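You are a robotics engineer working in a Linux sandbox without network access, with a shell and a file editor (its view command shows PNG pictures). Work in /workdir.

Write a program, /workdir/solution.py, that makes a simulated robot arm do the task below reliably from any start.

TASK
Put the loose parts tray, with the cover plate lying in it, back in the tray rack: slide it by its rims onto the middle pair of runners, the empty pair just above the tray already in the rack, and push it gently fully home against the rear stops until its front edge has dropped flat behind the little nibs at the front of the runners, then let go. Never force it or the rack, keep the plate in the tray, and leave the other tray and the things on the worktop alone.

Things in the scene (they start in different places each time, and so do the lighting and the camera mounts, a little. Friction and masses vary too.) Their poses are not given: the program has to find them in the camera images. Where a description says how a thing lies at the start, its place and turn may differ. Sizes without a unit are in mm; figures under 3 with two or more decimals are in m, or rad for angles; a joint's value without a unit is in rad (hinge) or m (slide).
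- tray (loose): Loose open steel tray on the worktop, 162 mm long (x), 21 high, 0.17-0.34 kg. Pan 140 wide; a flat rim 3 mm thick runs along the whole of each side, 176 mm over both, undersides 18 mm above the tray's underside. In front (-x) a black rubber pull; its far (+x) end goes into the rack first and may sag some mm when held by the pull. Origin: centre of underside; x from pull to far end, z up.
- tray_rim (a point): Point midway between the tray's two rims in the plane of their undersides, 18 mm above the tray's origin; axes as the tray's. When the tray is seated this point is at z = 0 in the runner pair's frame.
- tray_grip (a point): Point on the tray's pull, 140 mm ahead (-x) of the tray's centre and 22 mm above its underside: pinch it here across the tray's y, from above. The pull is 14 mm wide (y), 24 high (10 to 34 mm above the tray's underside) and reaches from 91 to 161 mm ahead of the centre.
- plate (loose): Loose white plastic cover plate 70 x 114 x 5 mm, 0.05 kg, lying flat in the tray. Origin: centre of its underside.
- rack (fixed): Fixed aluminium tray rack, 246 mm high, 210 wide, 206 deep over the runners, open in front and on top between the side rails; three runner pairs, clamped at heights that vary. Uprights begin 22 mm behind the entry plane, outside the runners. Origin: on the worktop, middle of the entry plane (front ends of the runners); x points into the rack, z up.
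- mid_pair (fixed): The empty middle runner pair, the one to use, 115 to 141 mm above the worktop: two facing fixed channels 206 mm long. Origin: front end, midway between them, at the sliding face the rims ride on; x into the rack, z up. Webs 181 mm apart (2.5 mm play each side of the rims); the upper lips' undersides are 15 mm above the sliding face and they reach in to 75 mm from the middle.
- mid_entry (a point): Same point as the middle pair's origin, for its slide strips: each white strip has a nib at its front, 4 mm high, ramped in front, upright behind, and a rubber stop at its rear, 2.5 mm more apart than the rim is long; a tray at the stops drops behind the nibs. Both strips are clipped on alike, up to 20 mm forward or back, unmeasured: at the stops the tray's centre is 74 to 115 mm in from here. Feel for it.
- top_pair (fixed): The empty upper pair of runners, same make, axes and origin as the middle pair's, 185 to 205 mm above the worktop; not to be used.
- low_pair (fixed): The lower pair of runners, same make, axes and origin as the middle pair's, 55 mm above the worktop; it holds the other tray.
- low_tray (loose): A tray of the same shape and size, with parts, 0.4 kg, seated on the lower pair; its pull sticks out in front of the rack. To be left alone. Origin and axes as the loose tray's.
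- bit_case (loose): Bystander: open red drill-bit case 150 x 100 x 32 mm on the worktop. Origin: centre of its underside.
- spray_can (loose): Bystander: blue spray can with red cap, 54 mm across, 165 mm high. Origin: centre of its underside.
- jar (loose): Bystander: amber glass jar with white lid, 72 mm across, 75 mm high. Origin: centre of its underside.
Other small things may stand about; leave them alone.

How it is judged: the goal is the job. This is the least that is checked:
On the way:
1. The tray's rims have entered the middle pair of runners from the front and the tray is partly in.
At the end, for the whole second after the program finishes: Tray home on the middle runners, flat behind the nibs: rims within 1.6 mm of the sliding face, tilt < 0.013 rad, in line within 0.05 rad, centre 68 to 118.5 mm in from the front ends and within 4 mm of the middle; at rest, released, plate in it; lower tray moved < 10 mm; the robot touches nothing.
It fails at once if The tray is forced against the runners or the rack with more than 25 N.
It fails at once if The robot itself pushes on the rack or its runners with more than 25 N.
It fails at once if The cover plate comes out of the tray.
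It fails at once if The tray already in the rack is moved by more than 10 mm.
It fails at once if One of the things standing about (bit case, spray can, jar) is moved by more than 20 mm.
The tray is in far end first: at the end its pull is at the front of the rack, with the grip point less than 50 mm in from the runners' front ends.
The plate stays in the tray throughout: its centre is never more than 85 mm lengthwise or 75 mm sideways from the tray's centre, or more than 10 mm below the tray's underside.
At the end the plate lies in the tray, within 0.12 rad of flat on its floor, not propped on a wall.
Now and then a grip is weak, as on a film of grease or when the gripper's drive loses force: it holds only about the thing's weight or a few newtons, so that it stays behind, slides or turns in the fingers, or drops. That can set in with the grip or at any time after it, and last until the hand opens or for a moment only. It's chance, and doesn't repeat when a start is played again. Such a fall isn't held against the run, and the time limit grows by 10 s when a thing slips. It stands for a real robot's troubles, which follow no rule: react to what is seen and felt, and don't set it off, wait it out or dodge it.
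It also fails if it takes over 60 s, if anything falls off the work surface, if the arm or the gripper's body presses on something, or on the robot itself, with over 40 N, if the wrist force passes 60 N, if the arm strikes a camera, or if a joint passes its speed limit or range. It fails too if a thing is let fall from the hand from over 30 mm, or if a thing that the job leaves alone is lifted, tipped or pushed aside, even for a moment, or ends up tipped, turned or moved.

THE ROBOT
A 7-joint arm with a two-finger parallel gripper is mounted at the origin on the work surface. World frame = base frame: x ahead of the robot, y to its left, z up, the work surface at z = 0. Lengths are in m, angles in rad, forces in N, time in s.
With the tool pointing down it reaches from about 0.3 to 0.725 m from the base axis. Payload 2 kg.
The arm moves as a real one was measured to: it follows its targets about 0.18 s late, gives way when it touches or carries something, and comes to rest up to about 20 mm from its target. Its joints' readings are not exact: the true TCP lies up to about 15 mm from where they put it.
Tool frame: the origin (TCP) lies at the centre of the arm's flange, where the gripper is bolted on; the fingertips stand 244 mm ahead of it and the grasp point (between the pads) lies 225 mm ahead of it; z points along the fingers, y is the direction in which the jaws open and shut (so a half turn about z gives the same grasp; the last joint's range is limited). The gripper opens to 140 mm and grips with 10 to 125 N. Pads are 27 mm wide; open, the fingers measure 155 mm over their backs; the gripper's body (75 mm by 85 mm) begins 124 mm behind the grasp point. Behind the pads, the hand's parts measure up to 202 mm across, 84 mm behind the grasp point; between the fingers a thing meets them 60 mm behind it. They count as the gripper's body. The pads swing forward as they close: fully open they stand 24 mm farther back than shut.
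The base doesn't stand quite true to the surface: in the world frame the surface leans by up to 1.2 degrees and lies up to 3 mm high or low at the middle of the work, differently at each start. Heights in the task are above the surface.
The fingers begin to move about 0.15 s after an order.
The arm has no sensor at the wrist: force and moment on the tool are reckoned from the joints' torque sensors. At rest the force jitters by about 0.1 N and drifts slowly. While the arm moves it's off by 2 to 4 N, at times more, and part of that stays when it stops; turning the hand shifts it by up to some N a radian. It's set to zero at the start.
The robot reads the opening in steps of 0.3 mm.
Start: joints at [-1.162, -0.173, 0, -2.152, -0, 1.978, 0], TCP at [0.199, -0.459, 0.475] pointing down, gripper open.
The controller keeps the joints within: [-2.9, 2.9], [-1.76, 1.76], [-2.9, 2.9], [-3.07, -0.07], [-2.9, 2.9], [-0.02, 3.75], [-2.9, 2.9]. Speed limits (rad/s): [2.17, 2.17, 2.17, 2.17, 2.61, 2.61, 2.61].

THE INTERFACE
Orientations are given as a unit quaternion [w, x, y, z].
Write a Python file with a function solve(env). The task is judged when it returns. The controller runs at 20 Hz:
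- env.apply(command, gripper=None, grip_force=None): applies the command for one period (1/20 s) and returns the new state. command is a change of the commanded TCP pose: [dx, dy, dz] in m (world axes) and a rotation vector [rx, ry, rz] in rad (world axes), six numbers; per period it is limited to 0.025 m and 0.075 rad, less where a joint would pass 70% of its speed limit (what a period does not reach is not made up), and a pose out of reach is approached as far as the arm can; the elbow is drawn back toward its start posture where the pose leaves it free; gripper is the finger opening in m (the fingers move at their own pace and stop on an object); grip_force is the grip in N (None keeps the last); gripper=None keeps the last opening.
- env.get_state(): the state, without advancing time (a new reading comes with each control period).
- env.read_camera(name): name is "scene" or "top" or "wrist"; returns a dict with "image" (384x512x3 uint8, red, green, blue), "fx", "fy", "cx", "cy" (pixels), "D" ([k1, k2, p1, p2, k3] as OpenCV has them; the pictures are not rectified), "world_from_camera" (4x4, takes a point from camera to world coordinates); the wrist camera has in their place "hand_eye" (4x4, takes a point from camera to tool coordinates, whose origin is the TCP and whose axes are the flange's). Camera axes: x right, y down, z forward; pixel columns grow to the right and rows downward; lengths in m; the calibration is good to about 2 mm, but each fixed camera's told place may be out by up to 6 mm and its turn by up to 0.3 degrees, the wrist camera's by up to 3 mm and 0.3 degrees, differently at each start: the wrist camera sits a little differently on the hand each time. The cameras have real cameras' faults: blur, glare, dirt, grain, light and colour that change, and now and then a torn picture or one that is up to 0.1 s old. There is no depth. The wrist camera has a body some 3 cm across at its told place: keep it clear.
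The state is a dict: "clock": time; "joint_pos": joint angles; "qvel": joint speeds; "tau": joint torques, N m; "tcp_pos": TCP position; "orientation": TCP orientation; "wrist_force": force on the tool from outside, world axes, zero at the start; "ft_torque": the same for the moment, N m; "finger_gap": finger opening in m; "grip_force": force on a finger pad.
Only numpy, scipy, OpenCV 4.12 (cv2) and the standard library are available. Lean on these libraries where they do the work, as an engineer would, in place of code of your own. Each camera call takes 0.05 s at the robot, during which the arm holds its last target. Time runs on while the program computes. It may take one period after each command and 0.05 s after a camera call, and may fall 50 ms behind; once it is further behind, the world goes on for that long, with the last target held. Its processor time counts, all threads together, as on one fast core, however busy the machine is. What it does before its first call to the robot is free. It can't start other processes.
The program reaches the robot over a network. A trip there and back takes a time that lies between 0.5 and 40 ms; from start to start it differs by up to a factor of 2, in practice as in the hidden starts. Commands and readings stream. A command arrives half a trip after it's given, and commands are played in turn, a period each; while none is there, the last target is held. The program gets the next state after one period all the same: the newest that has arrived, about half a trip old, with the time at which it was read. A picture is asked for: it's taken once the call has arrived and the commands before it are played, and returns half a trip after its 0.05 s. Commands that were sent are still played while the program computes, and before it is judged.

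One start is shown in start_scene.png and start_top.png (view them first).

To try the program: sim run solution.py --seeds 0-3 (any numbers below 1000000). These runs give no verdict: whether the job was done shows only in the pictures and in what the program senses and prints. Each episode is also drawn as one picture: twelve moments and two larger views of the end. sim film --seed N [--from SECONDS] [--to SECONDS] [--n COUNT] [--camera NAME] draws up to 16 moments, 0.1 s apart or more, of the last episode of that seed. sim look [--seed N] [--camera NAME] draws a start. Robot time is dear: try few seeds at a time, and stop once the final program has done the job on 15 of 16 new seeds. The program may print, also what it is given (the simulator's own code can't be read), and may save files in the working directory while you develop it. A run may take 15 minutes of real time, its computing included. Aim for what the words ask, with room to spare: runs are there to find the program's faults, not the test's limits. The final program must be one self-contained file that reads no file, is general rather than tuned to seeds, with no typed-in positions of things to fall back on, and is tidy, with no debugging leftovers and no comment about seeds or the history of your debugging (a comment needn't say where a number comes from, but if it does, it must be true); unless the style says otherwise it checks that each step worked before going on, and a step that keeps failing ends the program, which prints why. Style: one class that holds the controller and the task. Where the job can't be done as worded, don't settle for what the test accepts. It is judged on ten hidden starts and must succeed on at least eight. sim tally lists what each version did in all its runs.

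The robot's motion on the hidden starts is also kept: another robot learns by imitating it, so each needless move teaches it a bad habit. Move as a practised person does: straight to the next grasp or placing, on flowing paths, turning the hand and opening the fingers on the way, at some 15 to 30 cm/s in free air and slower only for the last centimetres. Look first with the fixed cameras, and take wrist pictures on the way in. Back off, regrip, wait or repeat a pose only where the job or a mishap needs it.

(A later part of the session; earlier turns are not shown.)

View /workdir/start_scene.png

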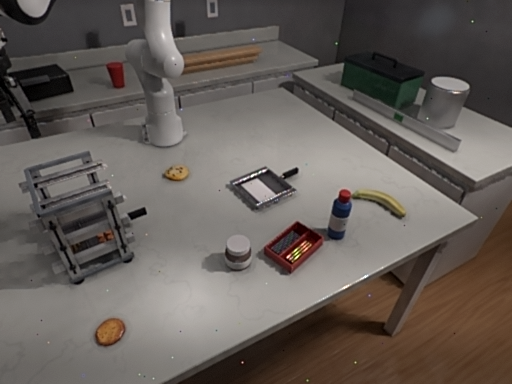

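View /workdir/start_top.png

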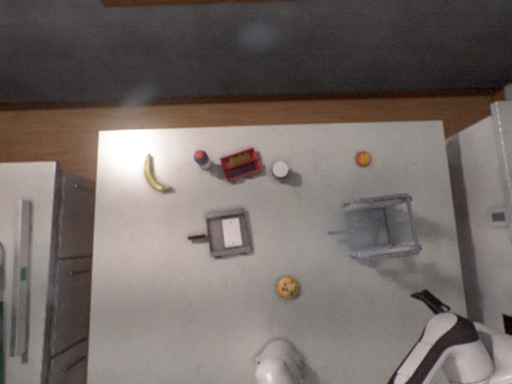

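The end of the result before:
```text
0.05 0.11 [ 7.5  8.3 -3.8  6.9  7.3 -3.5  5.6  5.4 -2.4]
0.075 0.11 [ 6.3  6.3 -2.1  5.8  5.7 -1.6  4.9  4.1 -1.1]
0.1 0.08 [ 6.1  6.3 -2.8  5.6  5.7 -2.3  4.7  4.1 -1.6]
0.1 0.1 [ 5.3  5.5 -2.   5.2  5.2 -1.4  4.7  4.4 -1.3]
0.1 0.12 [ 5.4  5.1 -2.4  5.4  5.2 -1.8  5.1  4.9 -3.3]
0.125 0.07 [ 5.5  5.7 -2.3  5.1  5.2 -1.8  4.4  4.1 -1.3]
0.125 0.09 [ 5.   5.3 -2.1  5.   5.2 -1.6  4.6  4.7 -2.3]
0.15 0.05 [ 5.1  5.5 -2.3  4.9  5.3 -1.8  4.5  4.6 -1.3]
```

```bash
cd /workdir; sed -i 's/^DELAY, LAG = .*/DELAY, LAG = 0.1, 0.1/; s/np.sqrt(0.7 \* left + arrival \*\* 2), 0.025 + arrival + 3.5 \* left/np.sqrt(0.55 * left + arrival ** 2), 0.025 + arrival + 2.8 * left/' solution.py; for s in 0 2 3 6; do sim run dev/run.py --seeds $s; done
```

```text
seed 0: ran (16.35 s, 0.17 s of it while the program computed)
  peaks (forces smoothed over 0.04 s; joint_speed as a share of its limit): {'wrist_N': 9.31, 'joint_speed': 0.43}
  printed:
    centre 114.1 mm in, 0.0 mm aside, front -6.8 mm up
    survey@0.0 reach_for_pull@0.3 close_fingers@5.1 carry@5.6 enter@7.1 slide_home@9.9 lower_behind_nibs@13.1 open_fingers@13.8 check_home@14.1 end@15.0
    lean 20.0 slides [0.138  0.2006 0.0929] {'rack': 21, 'tray': 2}
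    log 1 476479
seed 0 drawn, picture: /workdir/pics/film_15_0.png
1 run
seed 2: ran (16.64 s, 0.12 s of it while the program computed)
  peaks (forces smoothed over 0.04 s; joint_speed as a share of its limit): {'wrist_N': 10.4, 'joint_speed': 0.37}
  printed:
    centre 115.1 mm in, 0.1 mm aside, front -4.3 mm up
    survey@0.0 reach_for_pull@0.3 close_fingers@5.4 carry@5.9 enter@8.2 slide_home@9.9 lower_behind_nibs@13.4 open_fingers@14.1 check_home@14.4 end@15.3
    lean 36.0 slides [0.129  0.193  0.0943] {'rack': 23, 'tray': 3}
    log 2 465414
seed 2 drawn, picture: /workdir/pics/film_16_2.png
1 run
seed 3: ran (14.65 s, 0.2 s of it while the program computed)
  peaks (forces smoothed over 0.04 s; joint_speed as a share of its limit): {'wrist_N': 11.8, 'joint_speed': 0.33}
  printed:
    centre 84.0 mm in, -0.1 mm aside, front -4.6 mm up
    survey@0.0 reach_for_pull@0.3 close_fingers@5.1 carry@5.6 enter@7.0 slide_home@9.0 lower_behind_nibs@11.5 open_fingers@12.2 check_home@12.4 end@13.3
    lean 36.0 slides [0.1225 0.1934 0.0937] {'rack': 17, 'tray': 2}
    log 3 457355
seed 3 drawn, picture: /workdir/pics/film_17_3.png
1 run
seed 6: ran (5.87 s, 0.21 s of it while the program computed)
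  peaks (forces smoothed over 0.04 s; joint_speed as a share of its limit): {'wrist_N': 1.57, 'joint_speed': 0.28}
  printed:
    stopped: the wrist camera does not show the tray where it should be
    survey@0.0 reach_for_pull@0.3 end@4.5
    lean 32.0 slides [0.119  0.2042 0.0943] {'rack': 0, 'tray': 0}
    log 4 513955
seed 6 drawn, picture: /workdir/pics/film_18_6.png
1 run
```

```bash
cd /workdir; python3 dev/show.py 4; cp pics/o2.png pics/o3.png; python3 dev/show.py 2 12 16
```

View /workdir/pics/o3.png

View /workdir/pics/o.png

```text
0.85 reach_for_pull rack m=0.28 s=  3.6 cpu=52 [  5.6 -16.5  -5.3  -8.1   5.8   4. ] [128.5 191.8  93.2]
2.63 reach_for_pull rack m=0.35 s=  1.6 cpu=68 [-5.3  5.4  1.9  1.5 -0.6  9. ] [129.  192.2  93.7]
2.92 reach_for_pull rack m=0.37 s=  1.9 cpu=48 [-2.4  1.6 -0.   3.1 -2.4  0.4] [129.  192.6  93.7]
3.19 reach_for_pull rack m=0.38 s=  1.1 cpu=48 [-3.7  1.6 -0.   3.1 -3.   4.2] [129. 193.  94.]
3.47 reach_for_pull rack m=0.35 s=  0.7 cpu=52 [-4.3  2.5 -0.9  2.6 -4.   5.9] [129.  193.   94.3]
3.75 reach_for_pull rack m=0.37 s=  6.0 cpu=36 [-12.3   1.9  -1.9   0.2   2.5   9.4] [129.  193.   94.3]
4.03 reach_for_pull rack m=0.36 s=  1.3 cpu=19 [-12.5   6.3  -4.    5.   -0.5  13.7] [129.  193.   94.3]
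4.57 reach_for_pull tray m=0.45 s=  4.8 cpu=16 [-9.3 -8.7 11.   5.5  2.9 -5.3] 
4.85 reach_for_pull tray m=0.35 s=  5.3 cpu=16 [ 5.1 -0.1  1.4  6.5  7.1 -2.3] 
5.12 reach_for_pull tray m=0.37 s= 10.3 cpu=16 [ 3.5  0.1 -0.6 -5.5  8.1 -6.2] 
6.00 carry          tray m=0.41 s=  3.5 cpu= 8 [ 0.8 -1.7  3.4 -3.6  4.1 -6.9] 
6.33 carry          tray m=0.37 s=  0.3 cpu=16 [-0.2 -0.  -0.2 -0.7  3.8 -0.5] 
6.67 carry          tray m=0.41 s=  1.6 cpu=12 [  1.    0.2  -0.7  -0.  -11.3   0.8] 
7.00 carry          tray m=0.48 s=  6.3 cpu=16 [  1.8   0.7  -2.6   2.5 -10.    3.5] 
7.33 carry          tray m=0.51 s= 82.6 cpu=12 [  0.9  -0.3 -10.   -0.5  33.5  -0.1] 
7.65 carry          tray m=0.51 s=  0.4 cpu=20 [ 0.3 -0.1 -0.4 -1.2 -4.6  0. ] 
7.98 carry          tray m=0.50 s=  0.1 cpu=16 [ 0.1  0.  -0.3  0.2 -2.5  0.1] 
7.98 carry          rack m=0.36 s=  4.3 cpu=24 [-4.1  1.9  2.2  0.6 -7.   2.9] [129.  193.   94.3]
8.32 enter          tray m=0.51 s=  0.0 cpu=16 [-0.1 -0.  -0.1 -0.2  1.   0.2] 
8.32 enter          rack m=0.41 s=  0.7 cpu=20 [-0.9 -0.1 -0.7  0.8  2.1 -1.4] [129.  193.   94.3]
8.60 enter          tray m=0.52 s=  0.0 cpu=16 [-0.1  0.  -0.1  0.  -0.5  0.2] 
8.60 enter          rack m=0.39 s=  1.1 cpu=24 [-1.1  0.2 -0.6 -0.4  2.8 -1.2] [129.  193.   94.3]
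8.88 enter          tray m=0.52 s=  0.0 cpu= 8 [-0.   0.  -0.1 -0.   0.6  0.1] 
8.88 enter          rack m=0.44 s=  0.4 cpu=12 [ 0.8 -0.1 -0.1  1.2  0.5 -0.9] [129.  193.   94.3]
9.15 enter          tray m=0.50 s=  0.0 cpu=20 [-0.   0.   0.  -0.2 -0.9  0.2] 
9.15 enter          rack m=0.37 s=  0.8 cpu=28 [-1.  -0.2 -0.5 -0.4 -0.8 -1.1] [129.  193.   94.3]
9.43 enter          tray m=0.50 s=  0.1 cpu=16 [ 0.1  0.   0.1 -0.1 -2.   0.2] 
9.43 enter          rack m=0.37 s=  1.0 cpu=24 [-1.2 -0.2 -0.5 -0.7 -1.1 -1.2] [129.  193.   94.3]
9.72 enter          tray m=0.50 s=  0.0 cpu=11 [ 0.  -0.   0.   0.1 -1.1 -0. ] 
9.72 enter          rack m=0.41 s=  0.3 cpu=16 [ 0.5  0.1 -0.4  0.5  0.4 -2. ] [129.  193.   94.3]
10.10 slide_home     tray m=0.48 s=  0.0 cpu=12 [-0.  -0.  -0.1 -0.2  1.6 -0.2] 
10.10 slide_home     rack m=0.37 s=  0.7 cpu=24 [ 0.5  0.  -0.6 -0.6  2.2 -1.3] [129.  193.   94.3]
10.48 slide_home     tray m=0.48 s= 13.5 cpu=16 [  0.3  -0.2   2.3  -0.2 -29.8  -1.1] 
10.48 slide_home     rack m=0.41 s=  2.4 cpu=28 [ 3.7 -0.3 -1.3  0.4  1.8 -2.1] [129.  193.   94.3]
10.86 slide_home     tray m=0.48 s=  1.7 cpu=20 [-0.1 -0.1 -1.2 -0.3  8.4 -0.6] 
10.86 slide_home     rack m=0.39 s=  3.1 cpu=32 [ 1.9 -0.3 -1.3 -0.   3.6 -1.1] [129.  193.   94.3]
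11.23 slide_home     tray m=0.39 s=  1.1 cpu=16 [-1.  -0.1 -0.2 -0.2  1.5 -0.9] 
11.23 slide_home     rack m=0.39 s=  2.5 cpu=36 [ 1.6 -0.4 -1.1 -0.5  3.4 -0.7] [129.  193.   94.3]
11.62 slide_home     tray m=0.40 s= 17.9 cpu=20 [ -4.3  -0.    2.   -0.8 -11.1  -0.2] 
11.62 slide_home     rack m=0.39 s=  1.6 cpu=36 [ 0.4 -0.  -0.9  0.2  1.8  0.1] [129.  193.   94.3]
12.00 slide_home     tray m=0.41 s= 17.0 cpu=16 [ 4.1 -0.  -2.  -0.6 15.5 -0.6] 
12.00 slide_home     rack m=0.38 s=  1.0 cpu=32 [ 1.  -0.2 -0.3 -0.1  3.1 -1.2] [129.  193.   94.3]
12.38 slide_home     tray m=0.40 s=  0.4 cpu=12 [ 0.7 -0.  -0.6 -1.2  1.2  0.3] 
12.38 slide_home     rack m=0.40 s=  0.5 cpu=20 [ 0.4 -0.1 -0.3 -0.2  1.2 -0.3] [129.  193.   94.3]
12.76 slide_home     tray m=0.39 s=  0.1 cpu=20 [ 0.4 -0.1 -0.3 -1.2 -0.9  0.2] 
12.76 slide_home     rack m=0.40 s=  0.3 cpu=40 [ 0.7 -0.  -0.   0.   1.7 -0.5] [129.  193.   94.3]
13.13 slide_home     tray m=0.43 s=  0.1 cpu=12 [ 0.2 -0.  -0.3 -1.  -0.7  0.3] 
13.13 slide_home     rack m=0.39 s=  0.3 cpu=28 [ 0.4 -0.  -0.2 -0.5  0.  -0.6] [129.  193.   94.3]
14.47 check_home     rack m=0.41 s= -1.0 cpu=19 [ 0.9 -0.1  0.   0.9 -0.3 -2. ] [129.  193.   94.3]
14.47 check_home     tray m=0.40 s= -1.0 cpu=12 [-3.   0.5 -2.8 -0.1  0.   1.5] 
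Traceback (most recent call last):
  File "/workdir/dev/show.py", line 24, in <module>
    ims=[ov(D,F[i],1.25) for i in k]; ims+=[ims[0]*0]*(-len(ims)%4)
              ~^^^
IndexError: list index out of range
```

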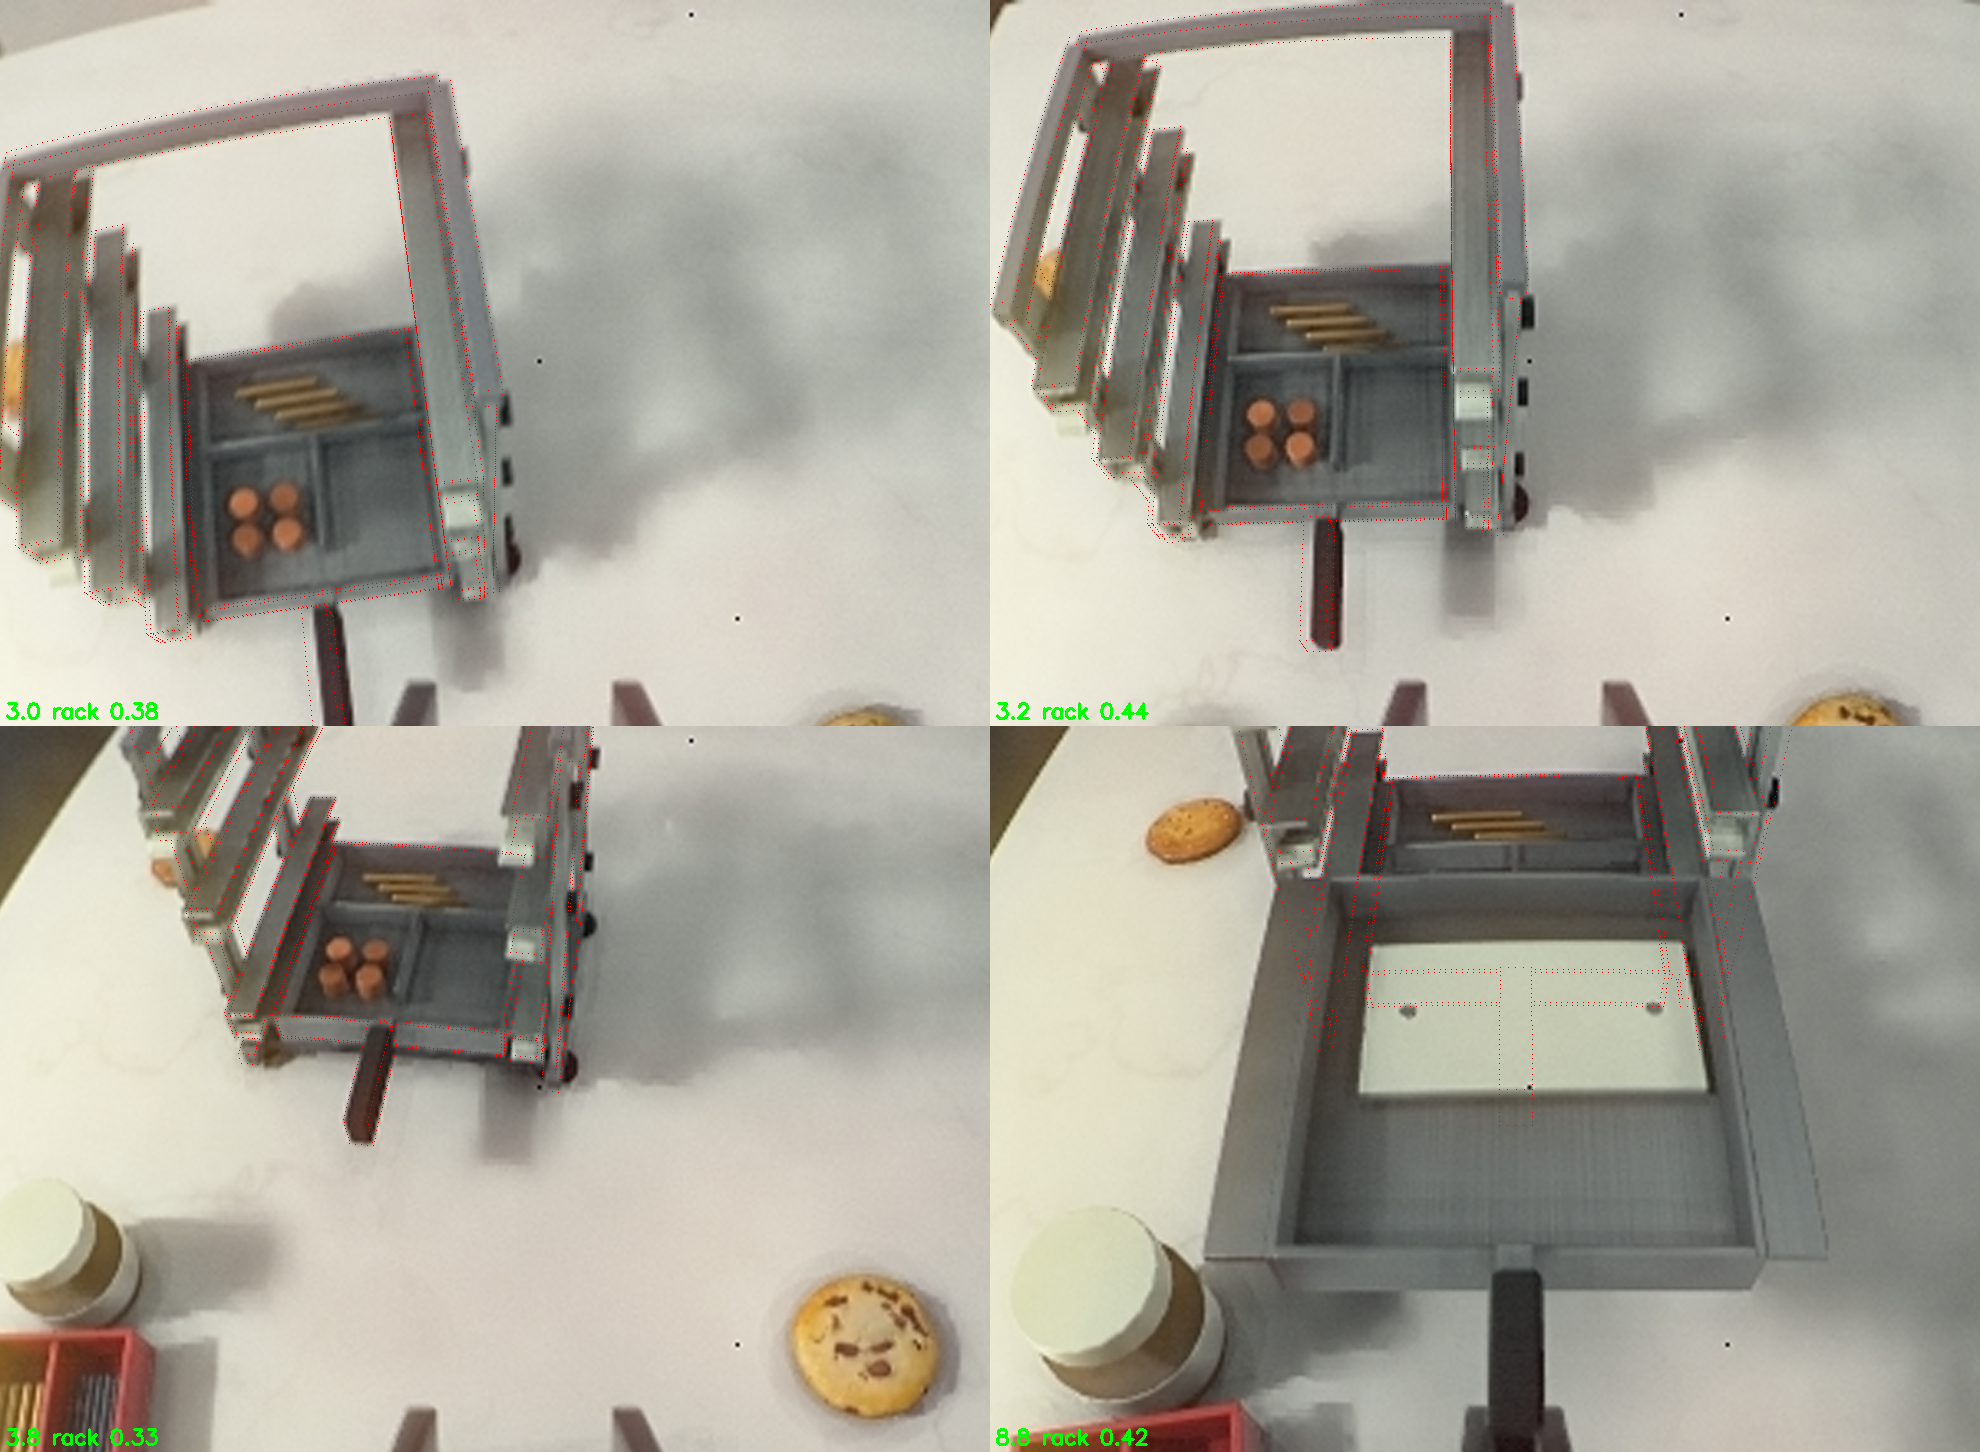

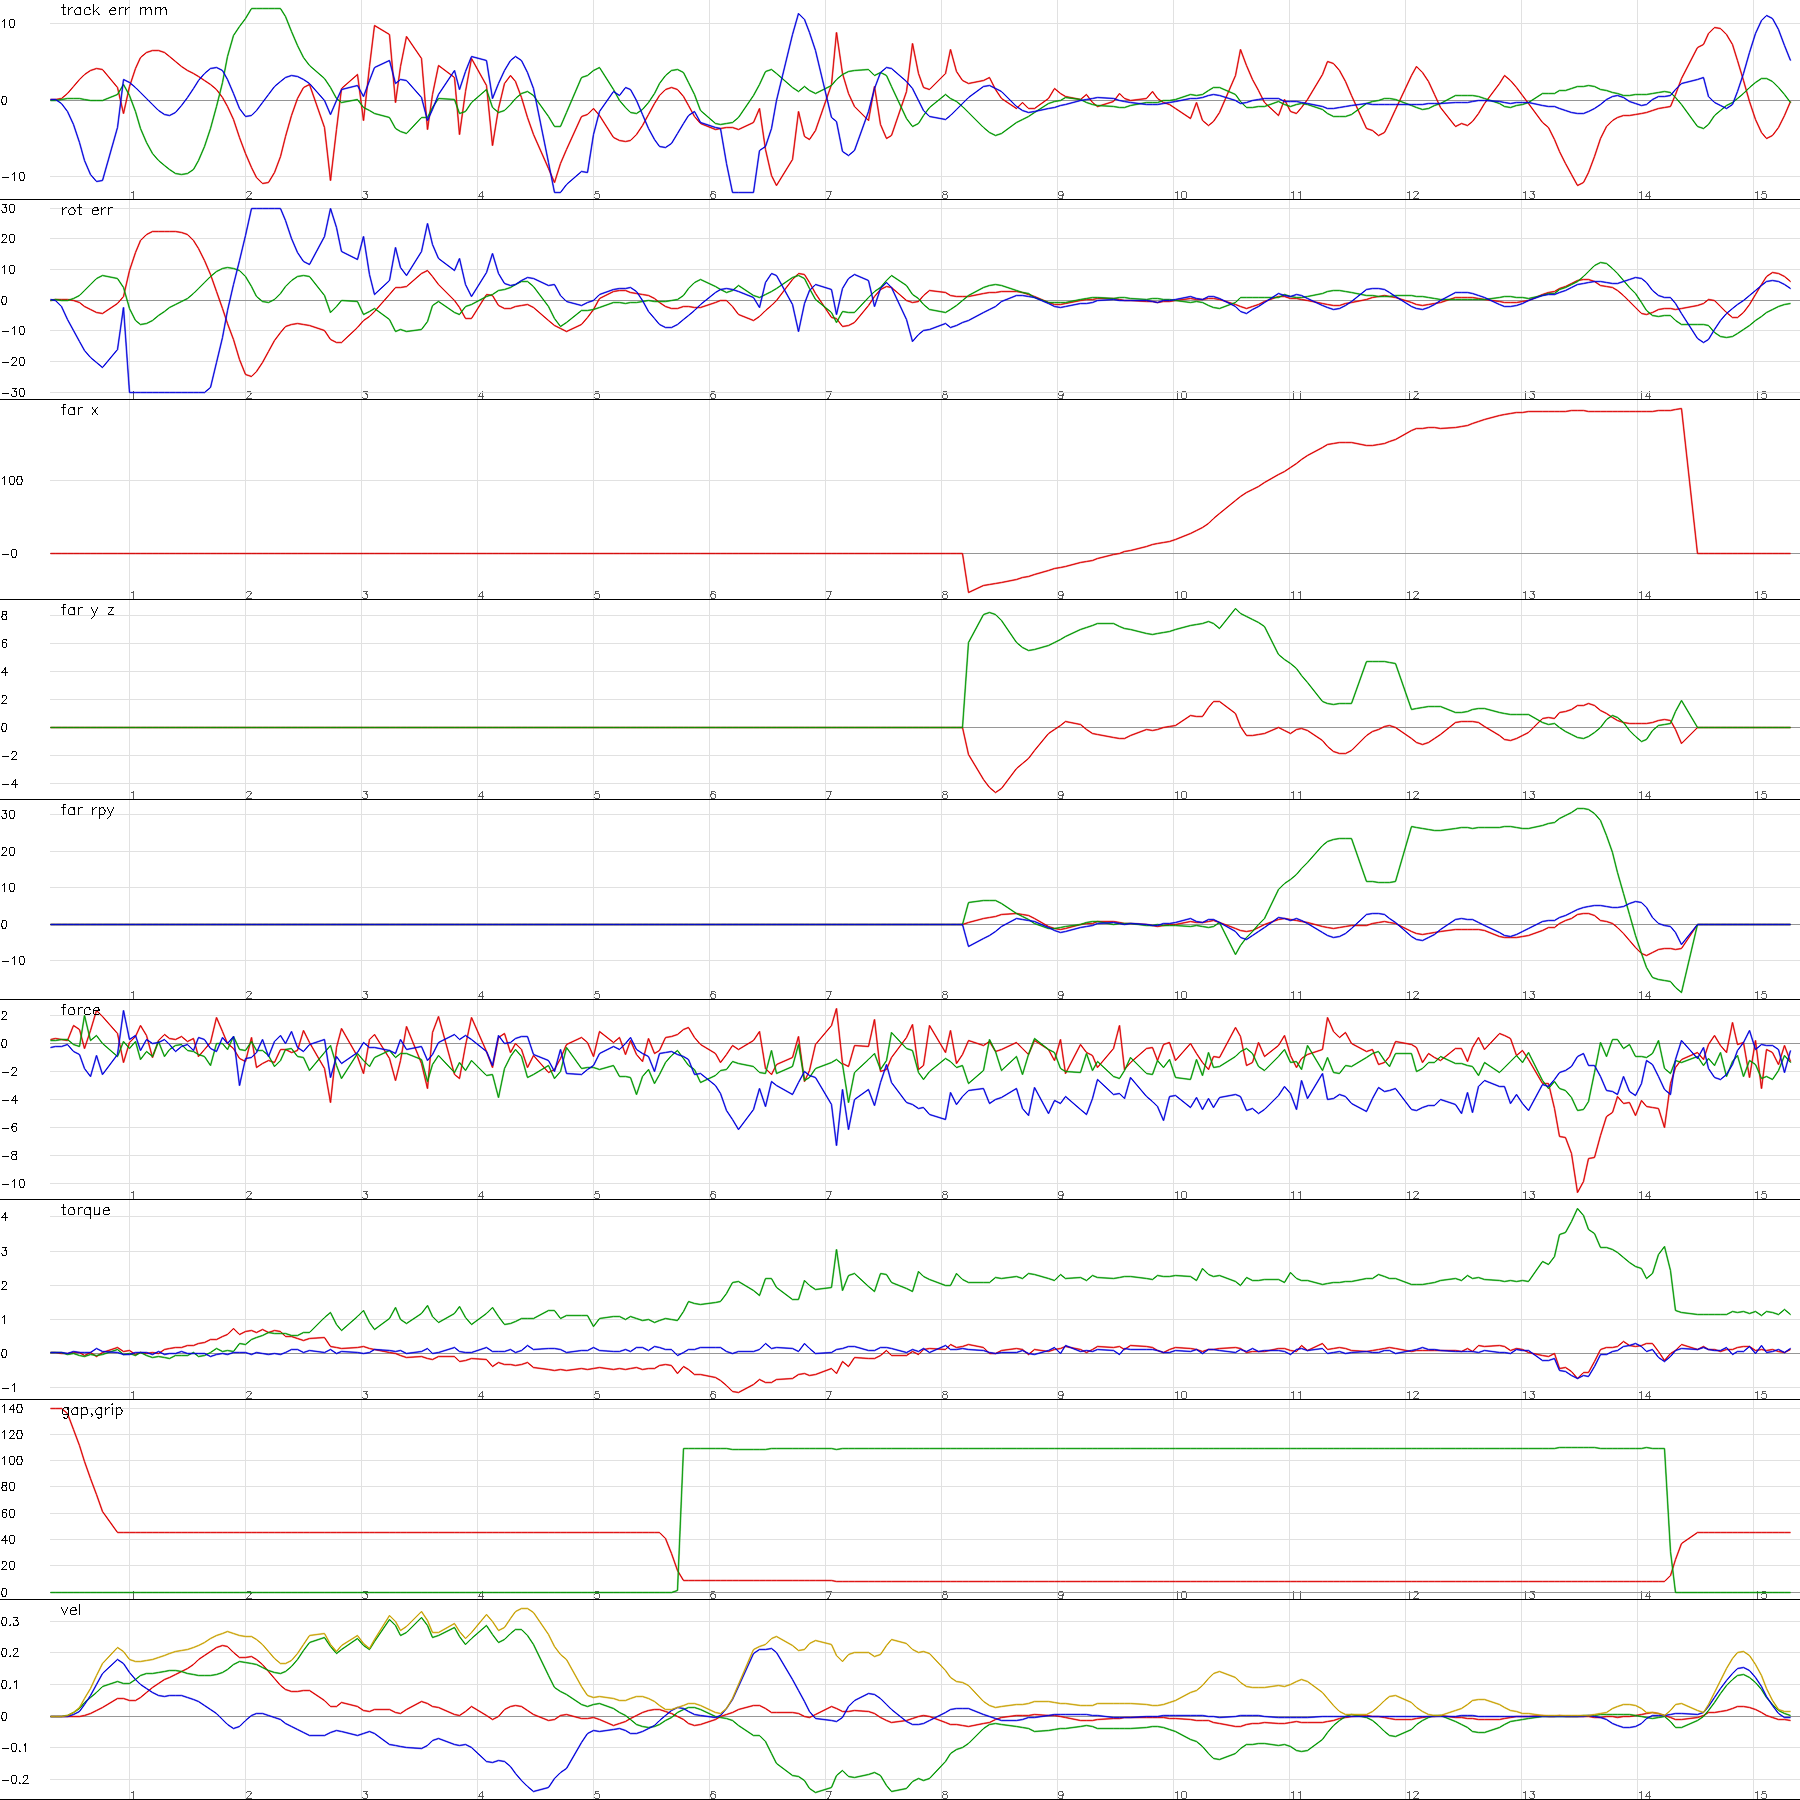

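```bash
cd /workdir; cat > dev/resid.py <<'E'
import sys; sys.path[:0]=['dev','.']
from show import *; import solution as S
from collections import defaultdict
name=sys.argv[1]; m=MODELS[name]; m.trusted[:]=1; acc=defaultdict(list)
for n in sys.argv[2:]:
    D=load(n)
    for f in D['fits']:
        if f['name']!=name or f['match']<.3 or 'hand_eye' not in D['pics'][f['pic']] or (name=='tray' and f['phase'] not in('carry','reach_for_pull')): continue
        v=make_view(D['pics'][f['pic']],f['cam']); m.slides=f['slides']
        p=visible_pieces(v,m,f['pose'],None if f['blocker'] is None else (MODELS['tray' if name=='rack' else 'rack'],f['blocker']))
        w,s=find_steps(v,p,3); k=(s*np.exp(-w**2/6)).argmax(1); i=np.arange(len(k)); w=w[i,k]; s=s[i,k]
        pts=m.middle+part_shifts(m.slides)[m.part]; uv=project(v,place(inv(v.pose)@f['pose'],pts)); idx=np.linalg.norm(uv[None]-p.line[:,2][:,None],axis=2).argmin(1)
        for j,q in enumerate(idx):
            ax=np.abs(m.span[q]).argmax(); key=np.round(m.middle[q]*1e3,1); sg=np.sign(key[1]) or 1; key[1]=abs(key[1]); key[ax]=0; d={0:1,1:0,2:1}[ax]
            r=p.moves[j,d]*(sg if d==1 else 1)
            if abs(r)>300: acc[(int(m.part[q]),'xyz'[ax],*map(float,key))].append((w[j]/r*1e3,s[j],p.weight[j],np.mean(p.brighter[j]!=0)))
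for k,a in sorted(acc.items()):
    a=np.array(a)
    if len(a)>40: g=a[:,1]>.3; print(k,len(a),'off %.2f sd %.2f strength %.2f w %.2f'%(np.median(a[g,0]) if g.any() else 0,a[g,0].std() if g.any() else 0,a[:,1].mean(),a[:,2].mean()))
E
python3 dev/resid.py tray 0 1 2 3;  python3 dev/resid.py rack 1 2 3; python3 - <<'E'
import sys; sys.path[:0]=['/workdir/dev','/workdir']
from show import *
ims=[]
for n in (2,3):
    D=load(n); F=[f for f in D['fits'] if f['name']=='tray']; a=[f for f in F if f['phase']=='carry'][-2]
    ims.append(np.hstack([ov(D,a,4,(140,20,250,190)),ov(D,F[-1],4,(140,20,250,190))]))
cv2.imwrite('/workdir/pics/o2.png',np.vstack(ims)[...,::-1])
E
```

View /workdir/pics/o2.png

```text
(0, 'x', 0.0, 6.7, 33.7) 84 off 0.01 sd 0.15 strength 0.77 w 1.46
(0, 'x', 0.0, 68.0, 21.0) 509 off -0.78 sd 0.71 strength 0.43 w 0.25
(0, 'x', 0.0, 88.0, 21.0) 511 off -0.03 sd 0.49 strength 0.57 w 1.00
(0, 'y', -81.0, 0.0, 0.0) 197 off -0.08 sd 0.47 strength 0.50 w 1.00
(0, 'y', -81.0, 0.0, 18.0) 50 off 0.25 sd 1.20 strength 0.41 w 1.00
(0, 'y', -81.0, 0.0, 21.0) 250 off 0.12 sd 1.30 strength 0.48 w 0.25
(0, 'y', -79.0, 0.0, 21.0) 200 off 0.43 sd 0.86 strength 0.55 w 0.60
(0, 'y', 79.0, 0.0, 21.0) 232 off 1.64 sd 1.63 strength 0.67 w 0.25
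(0, 'y', 81.0, 0.0, 21.0) 290 off -0.11 sd 1.56 strength 0.63 w 1.00
(0, 'z', -81.0, 70.0, 0.0) 50 off 0.11 sd 0.64 strength 0.48 w 1.00
(0, 'x', 0.0, 75.0, 50.0) 76 off 0.48 sd 0.96 strength 0.62 w 0.92
(0, 'x', 0.0, 75.0, 55.0) 80 off -0.55 sd 1.02 strength 0.70 w 0.23
(0, 'x', 0.0, 75.0, 70.0) 370 off 0.32 sd 1.38 strength 0.62 w 0.61
(0, 'x', 0.0, 75.0, 72.0) 370 off -0.24 sd 1.50 strength 0.62 w 0.24
(0, 'x', 0.0, 93.0, 72.0) 81 off 0.18 sd 1.67 strength 0.56 w 0.86
(0, 'x', 0.0, 93.0, 234.0) 115 off 0.10 sd 0.85 strength 0.67 w 0.96
(0, 'x', 0.0, 93.0, 246.0) 130 off -0.51 sd 0.94 strength 0.44 w 0.25
(0, 'x', 0.0, 103.0, 246.0) 135 off -1.37 sd 0.62 strength 0.62 w 1.00
(0, 'z', 22.0, 93.0, 0.0) 180 off 0.54 sd 1.35 strength 0.52 w 0.25
(0, 'z', 22.0, 101.0, 0.0) 414 off 0.19 sd 1.65 strength 0.55 w 0.99
(0, 'z', 22.0, 103.0, 0.0) 42 off -0.34 sd 0.40 strength 0.55 w 0.96
(0, 'z', 48.0, 93.0, 0.0) 71 off 2.62 sd 0.93 strength 0.58 w 0.98
(1, 'x', 0.0, 75.0, -5.0) 377 off 0.28 sd 1.05 strength 0.61 w 0.70
(1, 'x', 0.0, 75.0, 0.0) 364 off -0.84 sd 1.26 strength 0.62 w 0.24
(1, 'x', 0.0, 75.0, 15.0) 560 off 0.01 sd 1.17 strength 0.58 w 0.62
(1, 'x', 0.0, 75.0, 17.0) 560 off -0.60 sd 1.04 strength 0.57 w 0.25
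(1, 'x', 0.0, 93.0, 17.0) 315 off 0.27 sd 0.97 strength 0.59 w 0.88
(1, 'y', 0.0, 0.0, -5.0) 46 off 1.30 sd 3.73 strength 0.55 w 0.70
(1, 'y', 0.0, 0.0, 0.0) 47 off 0.17 sd 2.14 strength 0.59 w 0.25
(1, 'y', 0.0, 0.0, 15.0) 94 off 0.09 sd 1.66 strength 0.63 w 0.60
(1, 'y', 0.0, 0.0, 17.0) 96 off -0.97 sd 1.45 strength 0.60 w 0.25
(1, 'z', 0.0, 90.5, 0.0) 56 off 0.61 sd 1.69 strength 0.50 w 0.24
(1, 'z', 0.0, 93.0, 0.0) 87 off 0.21 sd 1.16 strength 0.59 w 0.96
(2, 'x', 0.0, 75.0, -5.0) 367 off -0.08 sd 0.91 strength 0.57 w 0.71
(2, 'x', 0.0, 75.0, 0.0) 340 off 0.52 sd 1.14 strength 0.59 w 0.25
(2, 'x', 0.0, 75.0, 15.0) 282 off -0.21 sd 0.86 strength 0.53 w 0.60
(2, 'x', 0.0, 75.0, 17.0) 272 off -1.10 sd 0.86 strength 0.52 w 0.25
(2, 'x', 0.0, 93.0, 17.0) 219 off 0.17 sd 0.65 strength 0.63 w 0.92
(2, 'y', 0.0, 0.0, -5.0) 73 off 1.32 sd 2.43 strength 0.47 w 0.69
(2, 'y', 0.0, 0.0, 0.0) 70 off -1.24 sd 2.37 strength 0.56 w 0.25
(2, 'y', 0.0, 0.0, 15.0) 55 off -0.25 sd 1.22 strength 0.55 w 0.60
(2, 'y', 0.0, 0.0, 17.0) 55 off -0.14 sd 1.53 strength 0.53 w 0.25
(2, 'z', 0.0, 90.5, 0.0) 65 off -0.77 sd 1.81 strength 0.44 w 0.25
(2, 'z', 0.0, 93.0, 0.0) 65 off 0.34 sd 0.92 strength 0.53 w 0.98
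(3, 'x', 0.0, 68.0, 58.0) 275 off -1.04 sd 1.45 strength 0.45 w 0.24
(3, 'y', -81.0, 0.0, 37.0) 69 off 0.34 sd 1.44 strength 0.46 w 1.00
(3, 'y', -81.0, 0.0, 58.0) 99 off 1.23 sd 1.78 strength 0.69 w 0.25
(3, 'y', -79.0, 0.0, 58.0) 84 off 0.00 sd 1.17 strength 0.76 w 0.60
(3, 'y', 79.0, 0.0, 58.0) 44 off 1.22 sd 1.89 strength 0.69 w 0.25
(3, 'y', 81.0, 0.0, 58.0) 48 off -0.86 sd 2.20 strength 0.59 w 0.95
```

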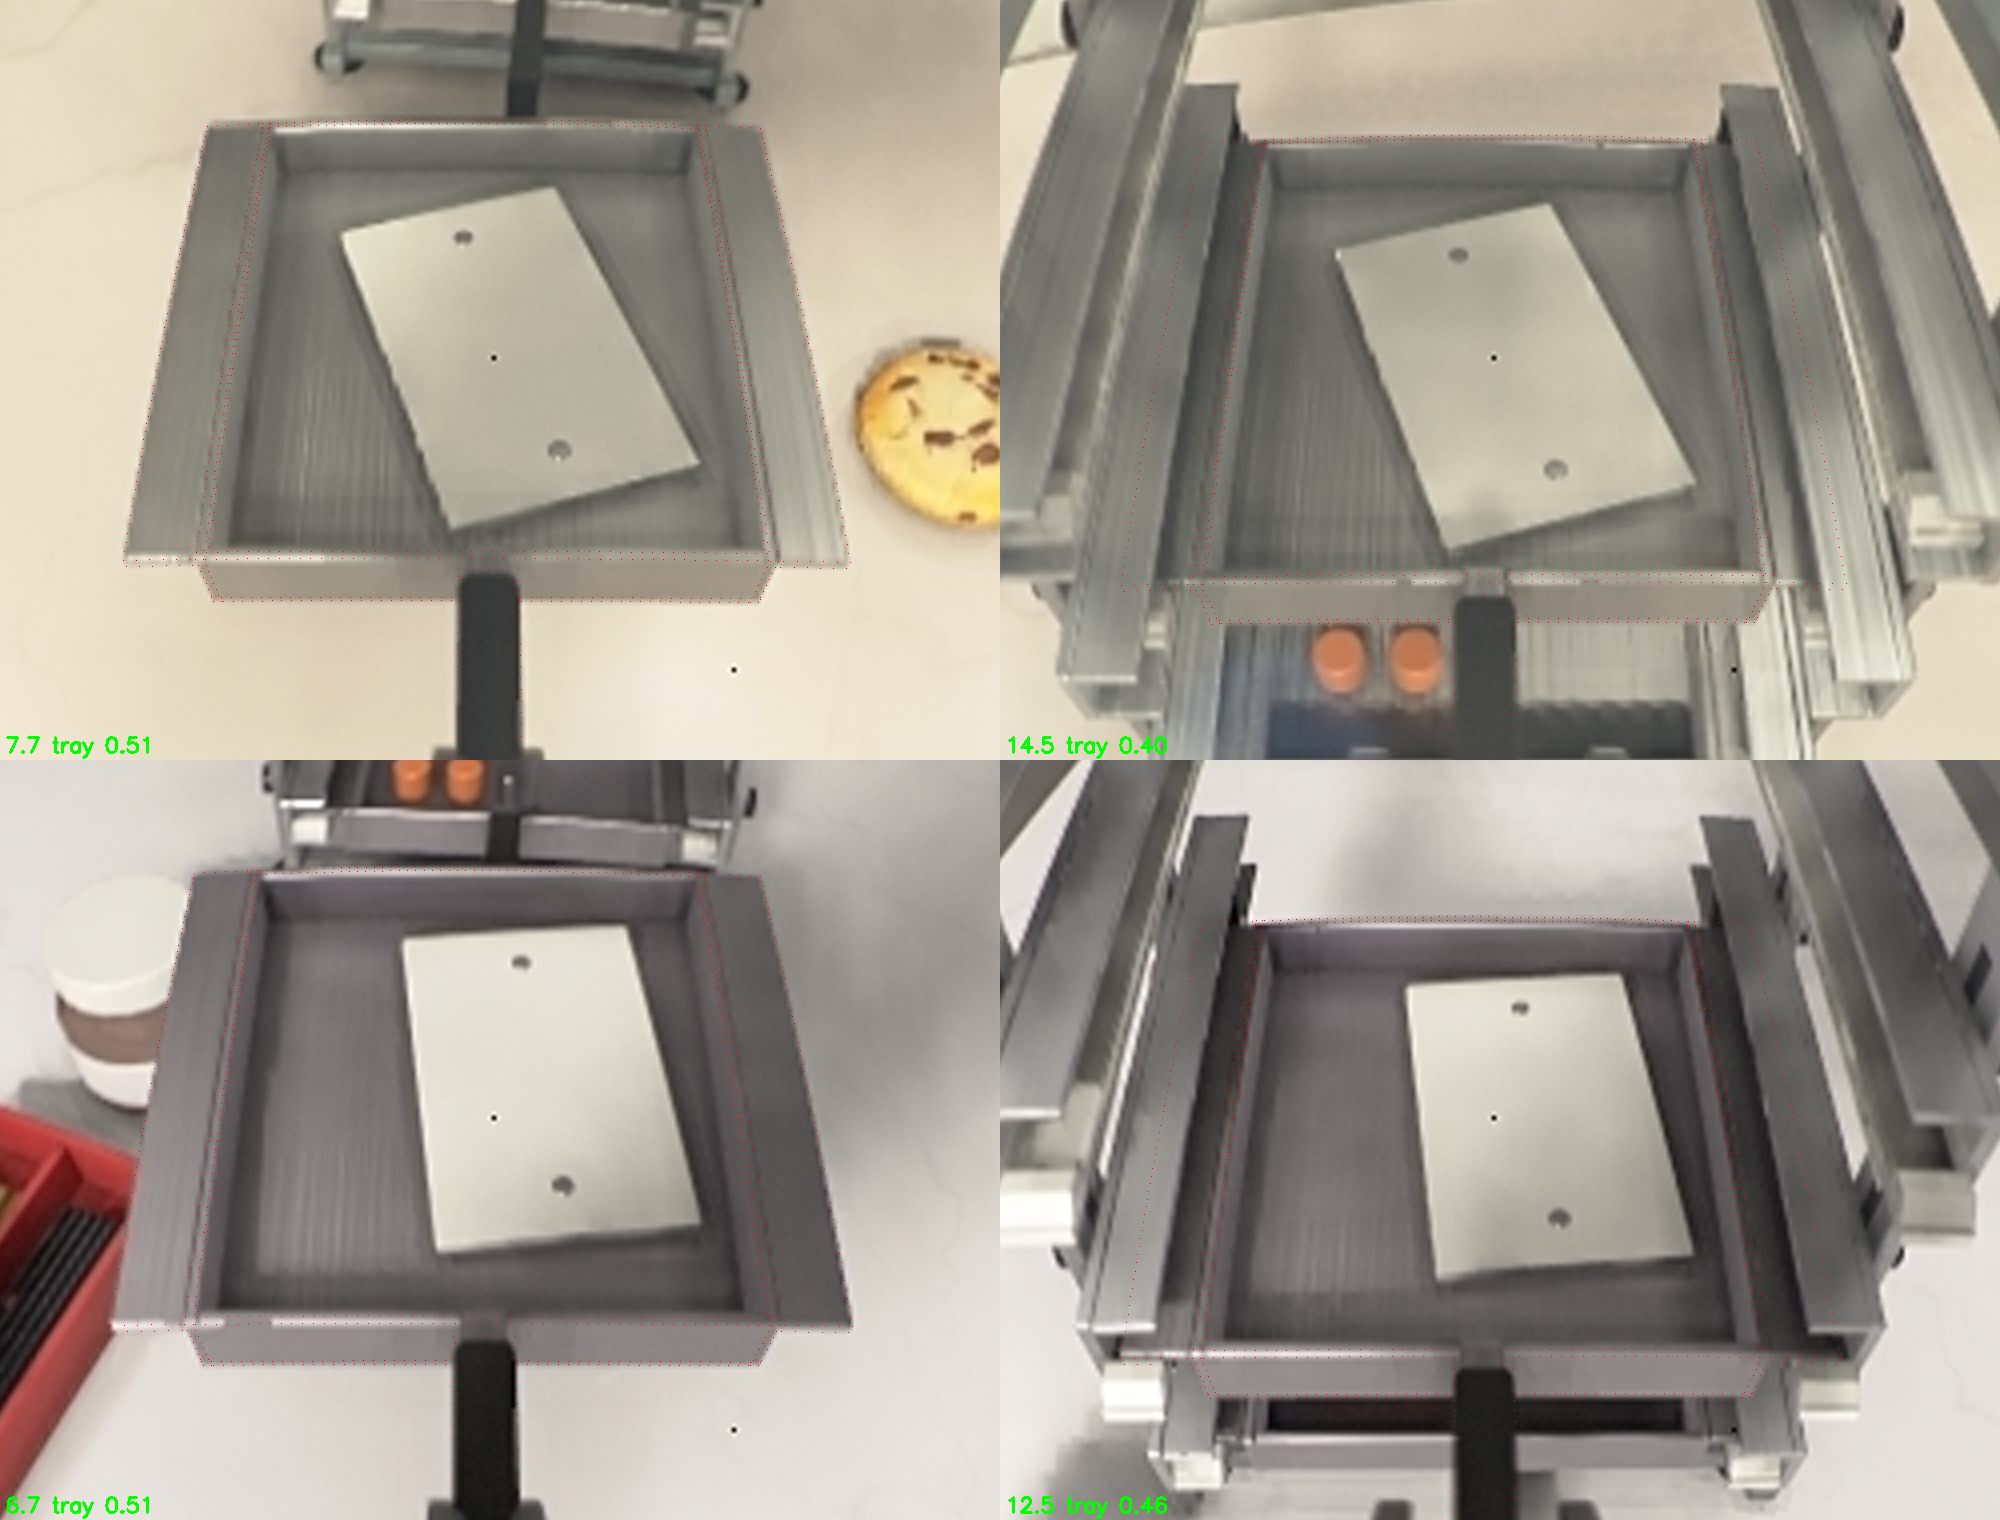

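```bash
cd /workdir; python3 - <<'E'
import sys; sys.path.insert(0,'dev')
from ed import *
rep("(-81, -79, -70, 70, 0, 21), (79, 81,","(-81, -78, -70, 70, 0, 21), (78, 81,")
rep("(-81, 81, 68, 88, 18, 21), (-81, 81, 68, 70, 0, 21)","(-81, 81, 67, 88, 18, 21), (-81, 81, 67, 70, 0, 21)")
rep("(22, 48, 93, 101, 15, 234, 0), (152, 178, 93, 101,","(22, 50, 93, 101, 15, 234, 0), (150, 178, 93, 101,")
rep("(22, 178, 93, 103, 234","(22, 178, 93, 102, 234")
rep("        self.hand_eye = np.eye(4)\n",'        self.hand_eye = env.read_camera("wrist")["hand_eye"]\n')
rep('''        self.hand_eye, self.looked_at = picture["hand_eye"], self.clock
''','''        self.looked_at = self.clock
''')
rep("0.006 < self","0.004 < self"); rep('["finger_gap"] < 0.005','["finger_gap"] < 0.004')
rep("2 * PERIOD * error","G[0] * PERIOD * error"); rep("3 * PERIOD * error","G[1] * PERIOD * error"); rep("0.5 * error","G[2] * error"); rep("wanted / 0.003","wanted / G[3]")
rep("PERIOD = 0.05\n","PERIOD = 0.05\nG = [2, 3, 0.5, 0.003]\n")
save()
E
cat > dev/refit.py <<'E'
import sys; sys.path[:0]=['dev','.']
from show import *
m=MODELS['tray']; r=MODELS['rack']; r.trusted[:]=1
for n in sys.argv[1:]:
    D=load(n); F=D['fits']; a=[f for f in F if f['phase']=='enter' and f['name']=='tray'][0]; v=make_view(D['pics'][a['pic']],a['cam'])
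    print(n,'held change',twist_between(np.eye(4),inv(a['pose'])@fit(v,m,a['pose'],4*SEARCH_MARGIN).pose)*1e3)
    R,T=F[-2:]; v=make_view(D['pics'][T['pic']],T['cam']); r.slides=R['slides']; rk=fit(v,r,R['pose'],SEARCH_MARGIN,(m,T['pose'])); t=fit(v,m,T['guess'],4*SEARCH_MARGIN,(r,rk.pose))
    print('   final',twist_between(np.eye(4),inv(rk.pose@pose(z=r.slides[0]))@t.pose@pose(z=.018))*1e3,t.match, np.sqrt(np.diag(inv(t.info)))*1e3)
E
python3 dev/refit.py 1 2 3
cat > dev/fitarm2.py <<'E'
import sys,os; os.environ['OMP_NUM_THREADS']='1'; sys.path[:0]=['dev','.']
from show import *; from armsim import Arm
# lag of the real arm behind the commanded pose along the slide
for n in (1,2,3):
    L=[l for l in load(n)['log']]; t=np.array([l['state']['clock'] for l in L]); print(n,np.unique(np.diff(t).round(2),return_counts=True))
E
python3 dev/fitarm2.py
python3 - <<'E'
s=open('/workdir/dev/fake.py').read()
s=s.replace("r.carry(); r.enter()\n    return np.array(e.L)","""r.carry(); n=len(e.L); d=r.enter(); m=len(e.L)
    try: r.slide_home(*d)
    except Mishap: pass
    e.n,e.m=n,m
    return (np.array(e.L),n,m) if full else np.array(e.L)""").replace("def run(seed):","def run(seed,full=False):")
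s=s.replace("r.poses=dict(rack=pose(.56,-.16,yaw=4.75),tray=pose(.415,.148,yaw=4.98))","g=np.random.default_rng(seed); r.poses=dict(rack=pose(g.uniform(.43,.63),g.uniform(-.25,-.1),yaw=g.uniform(4.5,4.95)),tray=pose(g.uniform(.4,.58),.148,yaw=g.uniform(4.4,5)))")
s=s.replace("def apply(s,c,**k)","def read_camera(s,n): return dict(hand_eye=np.eye(4))\n    def apply(s,c,**k)").replace("rng.uniform(1,1.7)","rng.uniform(1.3,2.)").replace("(r.hand)[:3,3]])","(r.hand)[:3,3],r.far_end()[:3,3] if r.held is not None else np.zeros(3)])").replace("L[:,9:]","L[:,9:12]")
open('/workdir/dev/fake.py','w').write(s)
E
cat > dev/fake2.py <<'E'
import sys; sys.path[:0]=['dev','.']
from fake import *; from multiprocessing import Pool
def one(g,seed):
    S.G[:]=g; L,n,m=run(seed,True); v=np.gradient(L[:,12],.05); k=(L[:,12]>.165); e=(L[:,12]>-.012)&(L[:,12]<.012); e[:n]=0
    return np.r_[np.sqrt((L[:n,3:6]**2).sum(1).mean())*1e3,(L[:,2].min()-L[:,11].min())*1e3,np.abs(L[e,13]).max()*1e3,np.abs(L[e,14]-.007).max()*1e3,np.abs(L[m:,13]).max()*1e3,v[k].min()*1e3,v[k].max()*1e3,(m-n)*.05]
with Pool(4) as P:
  for g in eval(sys.argv[1]):
    o=np.array(P.starmap(one,[(g,s) for s in range(8)])); print(g,o.mean(0).round(1),o.max(0)[2:5].round(1))
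E
python3 dev/fake2.py "[(2,3,.5,.003),(1,3,.5,.003),(1,2.2,.25,.003),(.5,2.2,.25,.003),(1,2.2,0,.003),(1,2.2,.5,.003),(1,1.6,.25,.003),(2,1.6,.25,.003),(1,2.2,.25,.0015),(1,2.2,.25,.006)]"
```

```text
1 held change [ 0.  -0.   0.4 -0.1  3.5  0.1]
   final [113.9   1.   -9.5  -0.4  20.5  -0.1] 0.3468408892817077 [ 0.7  0.6  1.7 15.8 15.2  7. ]
2 held change [-0.2 -0.  -0.  -0.2 -0.9 -0.1]
   final [114.8   0.5  -2.1  -6.6 -15.3   0.2] 0.4217187572230328 [1.3 0.6 1.5 9.5 8.5 5. ]
3 held change [-0.   0.   0.2  0.3  3.8 -0.1]
   final [ 83.6  -0.2  -1.6  -2.7 -21.9   0.8] 0.4072372101672106 [1.4 0.6 1.6 9.8 8.9 5.2]
1 (array([0.1, 0.1, 0.1]), array([210,  12,  20]))
2 (array([0.1, 0.1, 0.1]), array([214,  12,  21]))
3 (array([0.1, 0.1]), array([205,  23]))
blocked at the entry, at nan mm to the side
blocked at the entry, at nan mm to the side
blocked at the entry, at nan mm to the side
blocked at the entry, at nan mm to the side
blocked at the entry, at nan mm to the side
blocked at the entry, at nan mm to the side
blocked at the entry, at nan mm to the side
blocked at the entry, at nan mm to the side
blocked at the entry, at nan mm to the side
blocked at the entry, at nan mm to the side
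(2, 3, 0.5, 0.003) [ 7.9 -4.3  0.8  0.7  2.   5.5 47.1  2. ] [1.3 2.8 2.6]
(1, 3, 0.5, 0.003) [ 7.8 -4.4  0.8  0.7  2.1  7.9 45.6  2.1] [1.3 2.8 2.8]
(1, 2.2, 0.25, 0.003) [ 8.2 -4.1  0.9  0.4  2.1 18.1 35.3  2. ] [2.2 0.9 2.5]
(0.5, 2.2, 0.25, 0.003) [ 8.2 -4.4  0.9  0.4  2.2 18.1 35.5  2. ] [2.2 0.8 2.5]
(1, 2.2, 0, 0.003) [ 8.7 -4.2  0.8  0.4  2.1 20.8 33.6  2.1] [2.5 0.7 2.8]
(1, 2.2, 0.5, 0.003) [ 7.8 -4.6  1.1  0.7  2.1 11.1 42.1  2.2] [1.7 1.1 2.6]
(1, 1.6, 0.25, 0.003) [ 8.4 -4.4  1.4  0.8  2.1 19.5 34.9  2.3] [2.5 1.4 2.4]
(2, 1.6, 0.25, 0.003) [ 8.5 -4.   1.3  0.8  2.  18.8 35.2  2.3] [2.5 1.6 2.4]
(1, 2.2, 0.25, 0.0015) [ 8.2 -3.6  0.9  0.5  1.9 16.  36.9  2. ] [2.3 1.  2.5]
(1, 2.2, 0.25, 0.006) [ 8.2 -4.7  0.8  0.4  2.2 19.  35.8  2. ] [2.1 0.7 2.5]
/workdir/solution.py:777: RuntimeWarning: invalid value encountered in scalar divide
  lever = push[5] / -push[0]
/workdir/solution.py:777: RuntimeWarning: invalid value encountered in scalar divide
  lever = push[5] / -push[0]
/workdir/solution.py:777: RuntimeWarning: invalid value encountered in scalar divide
  lever = push[5] / -push[0]
/workdir/solution.py:777: RuntimeWarning: invalid value encountered in scalar divide
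  lever = push[5] / -push[0]
```

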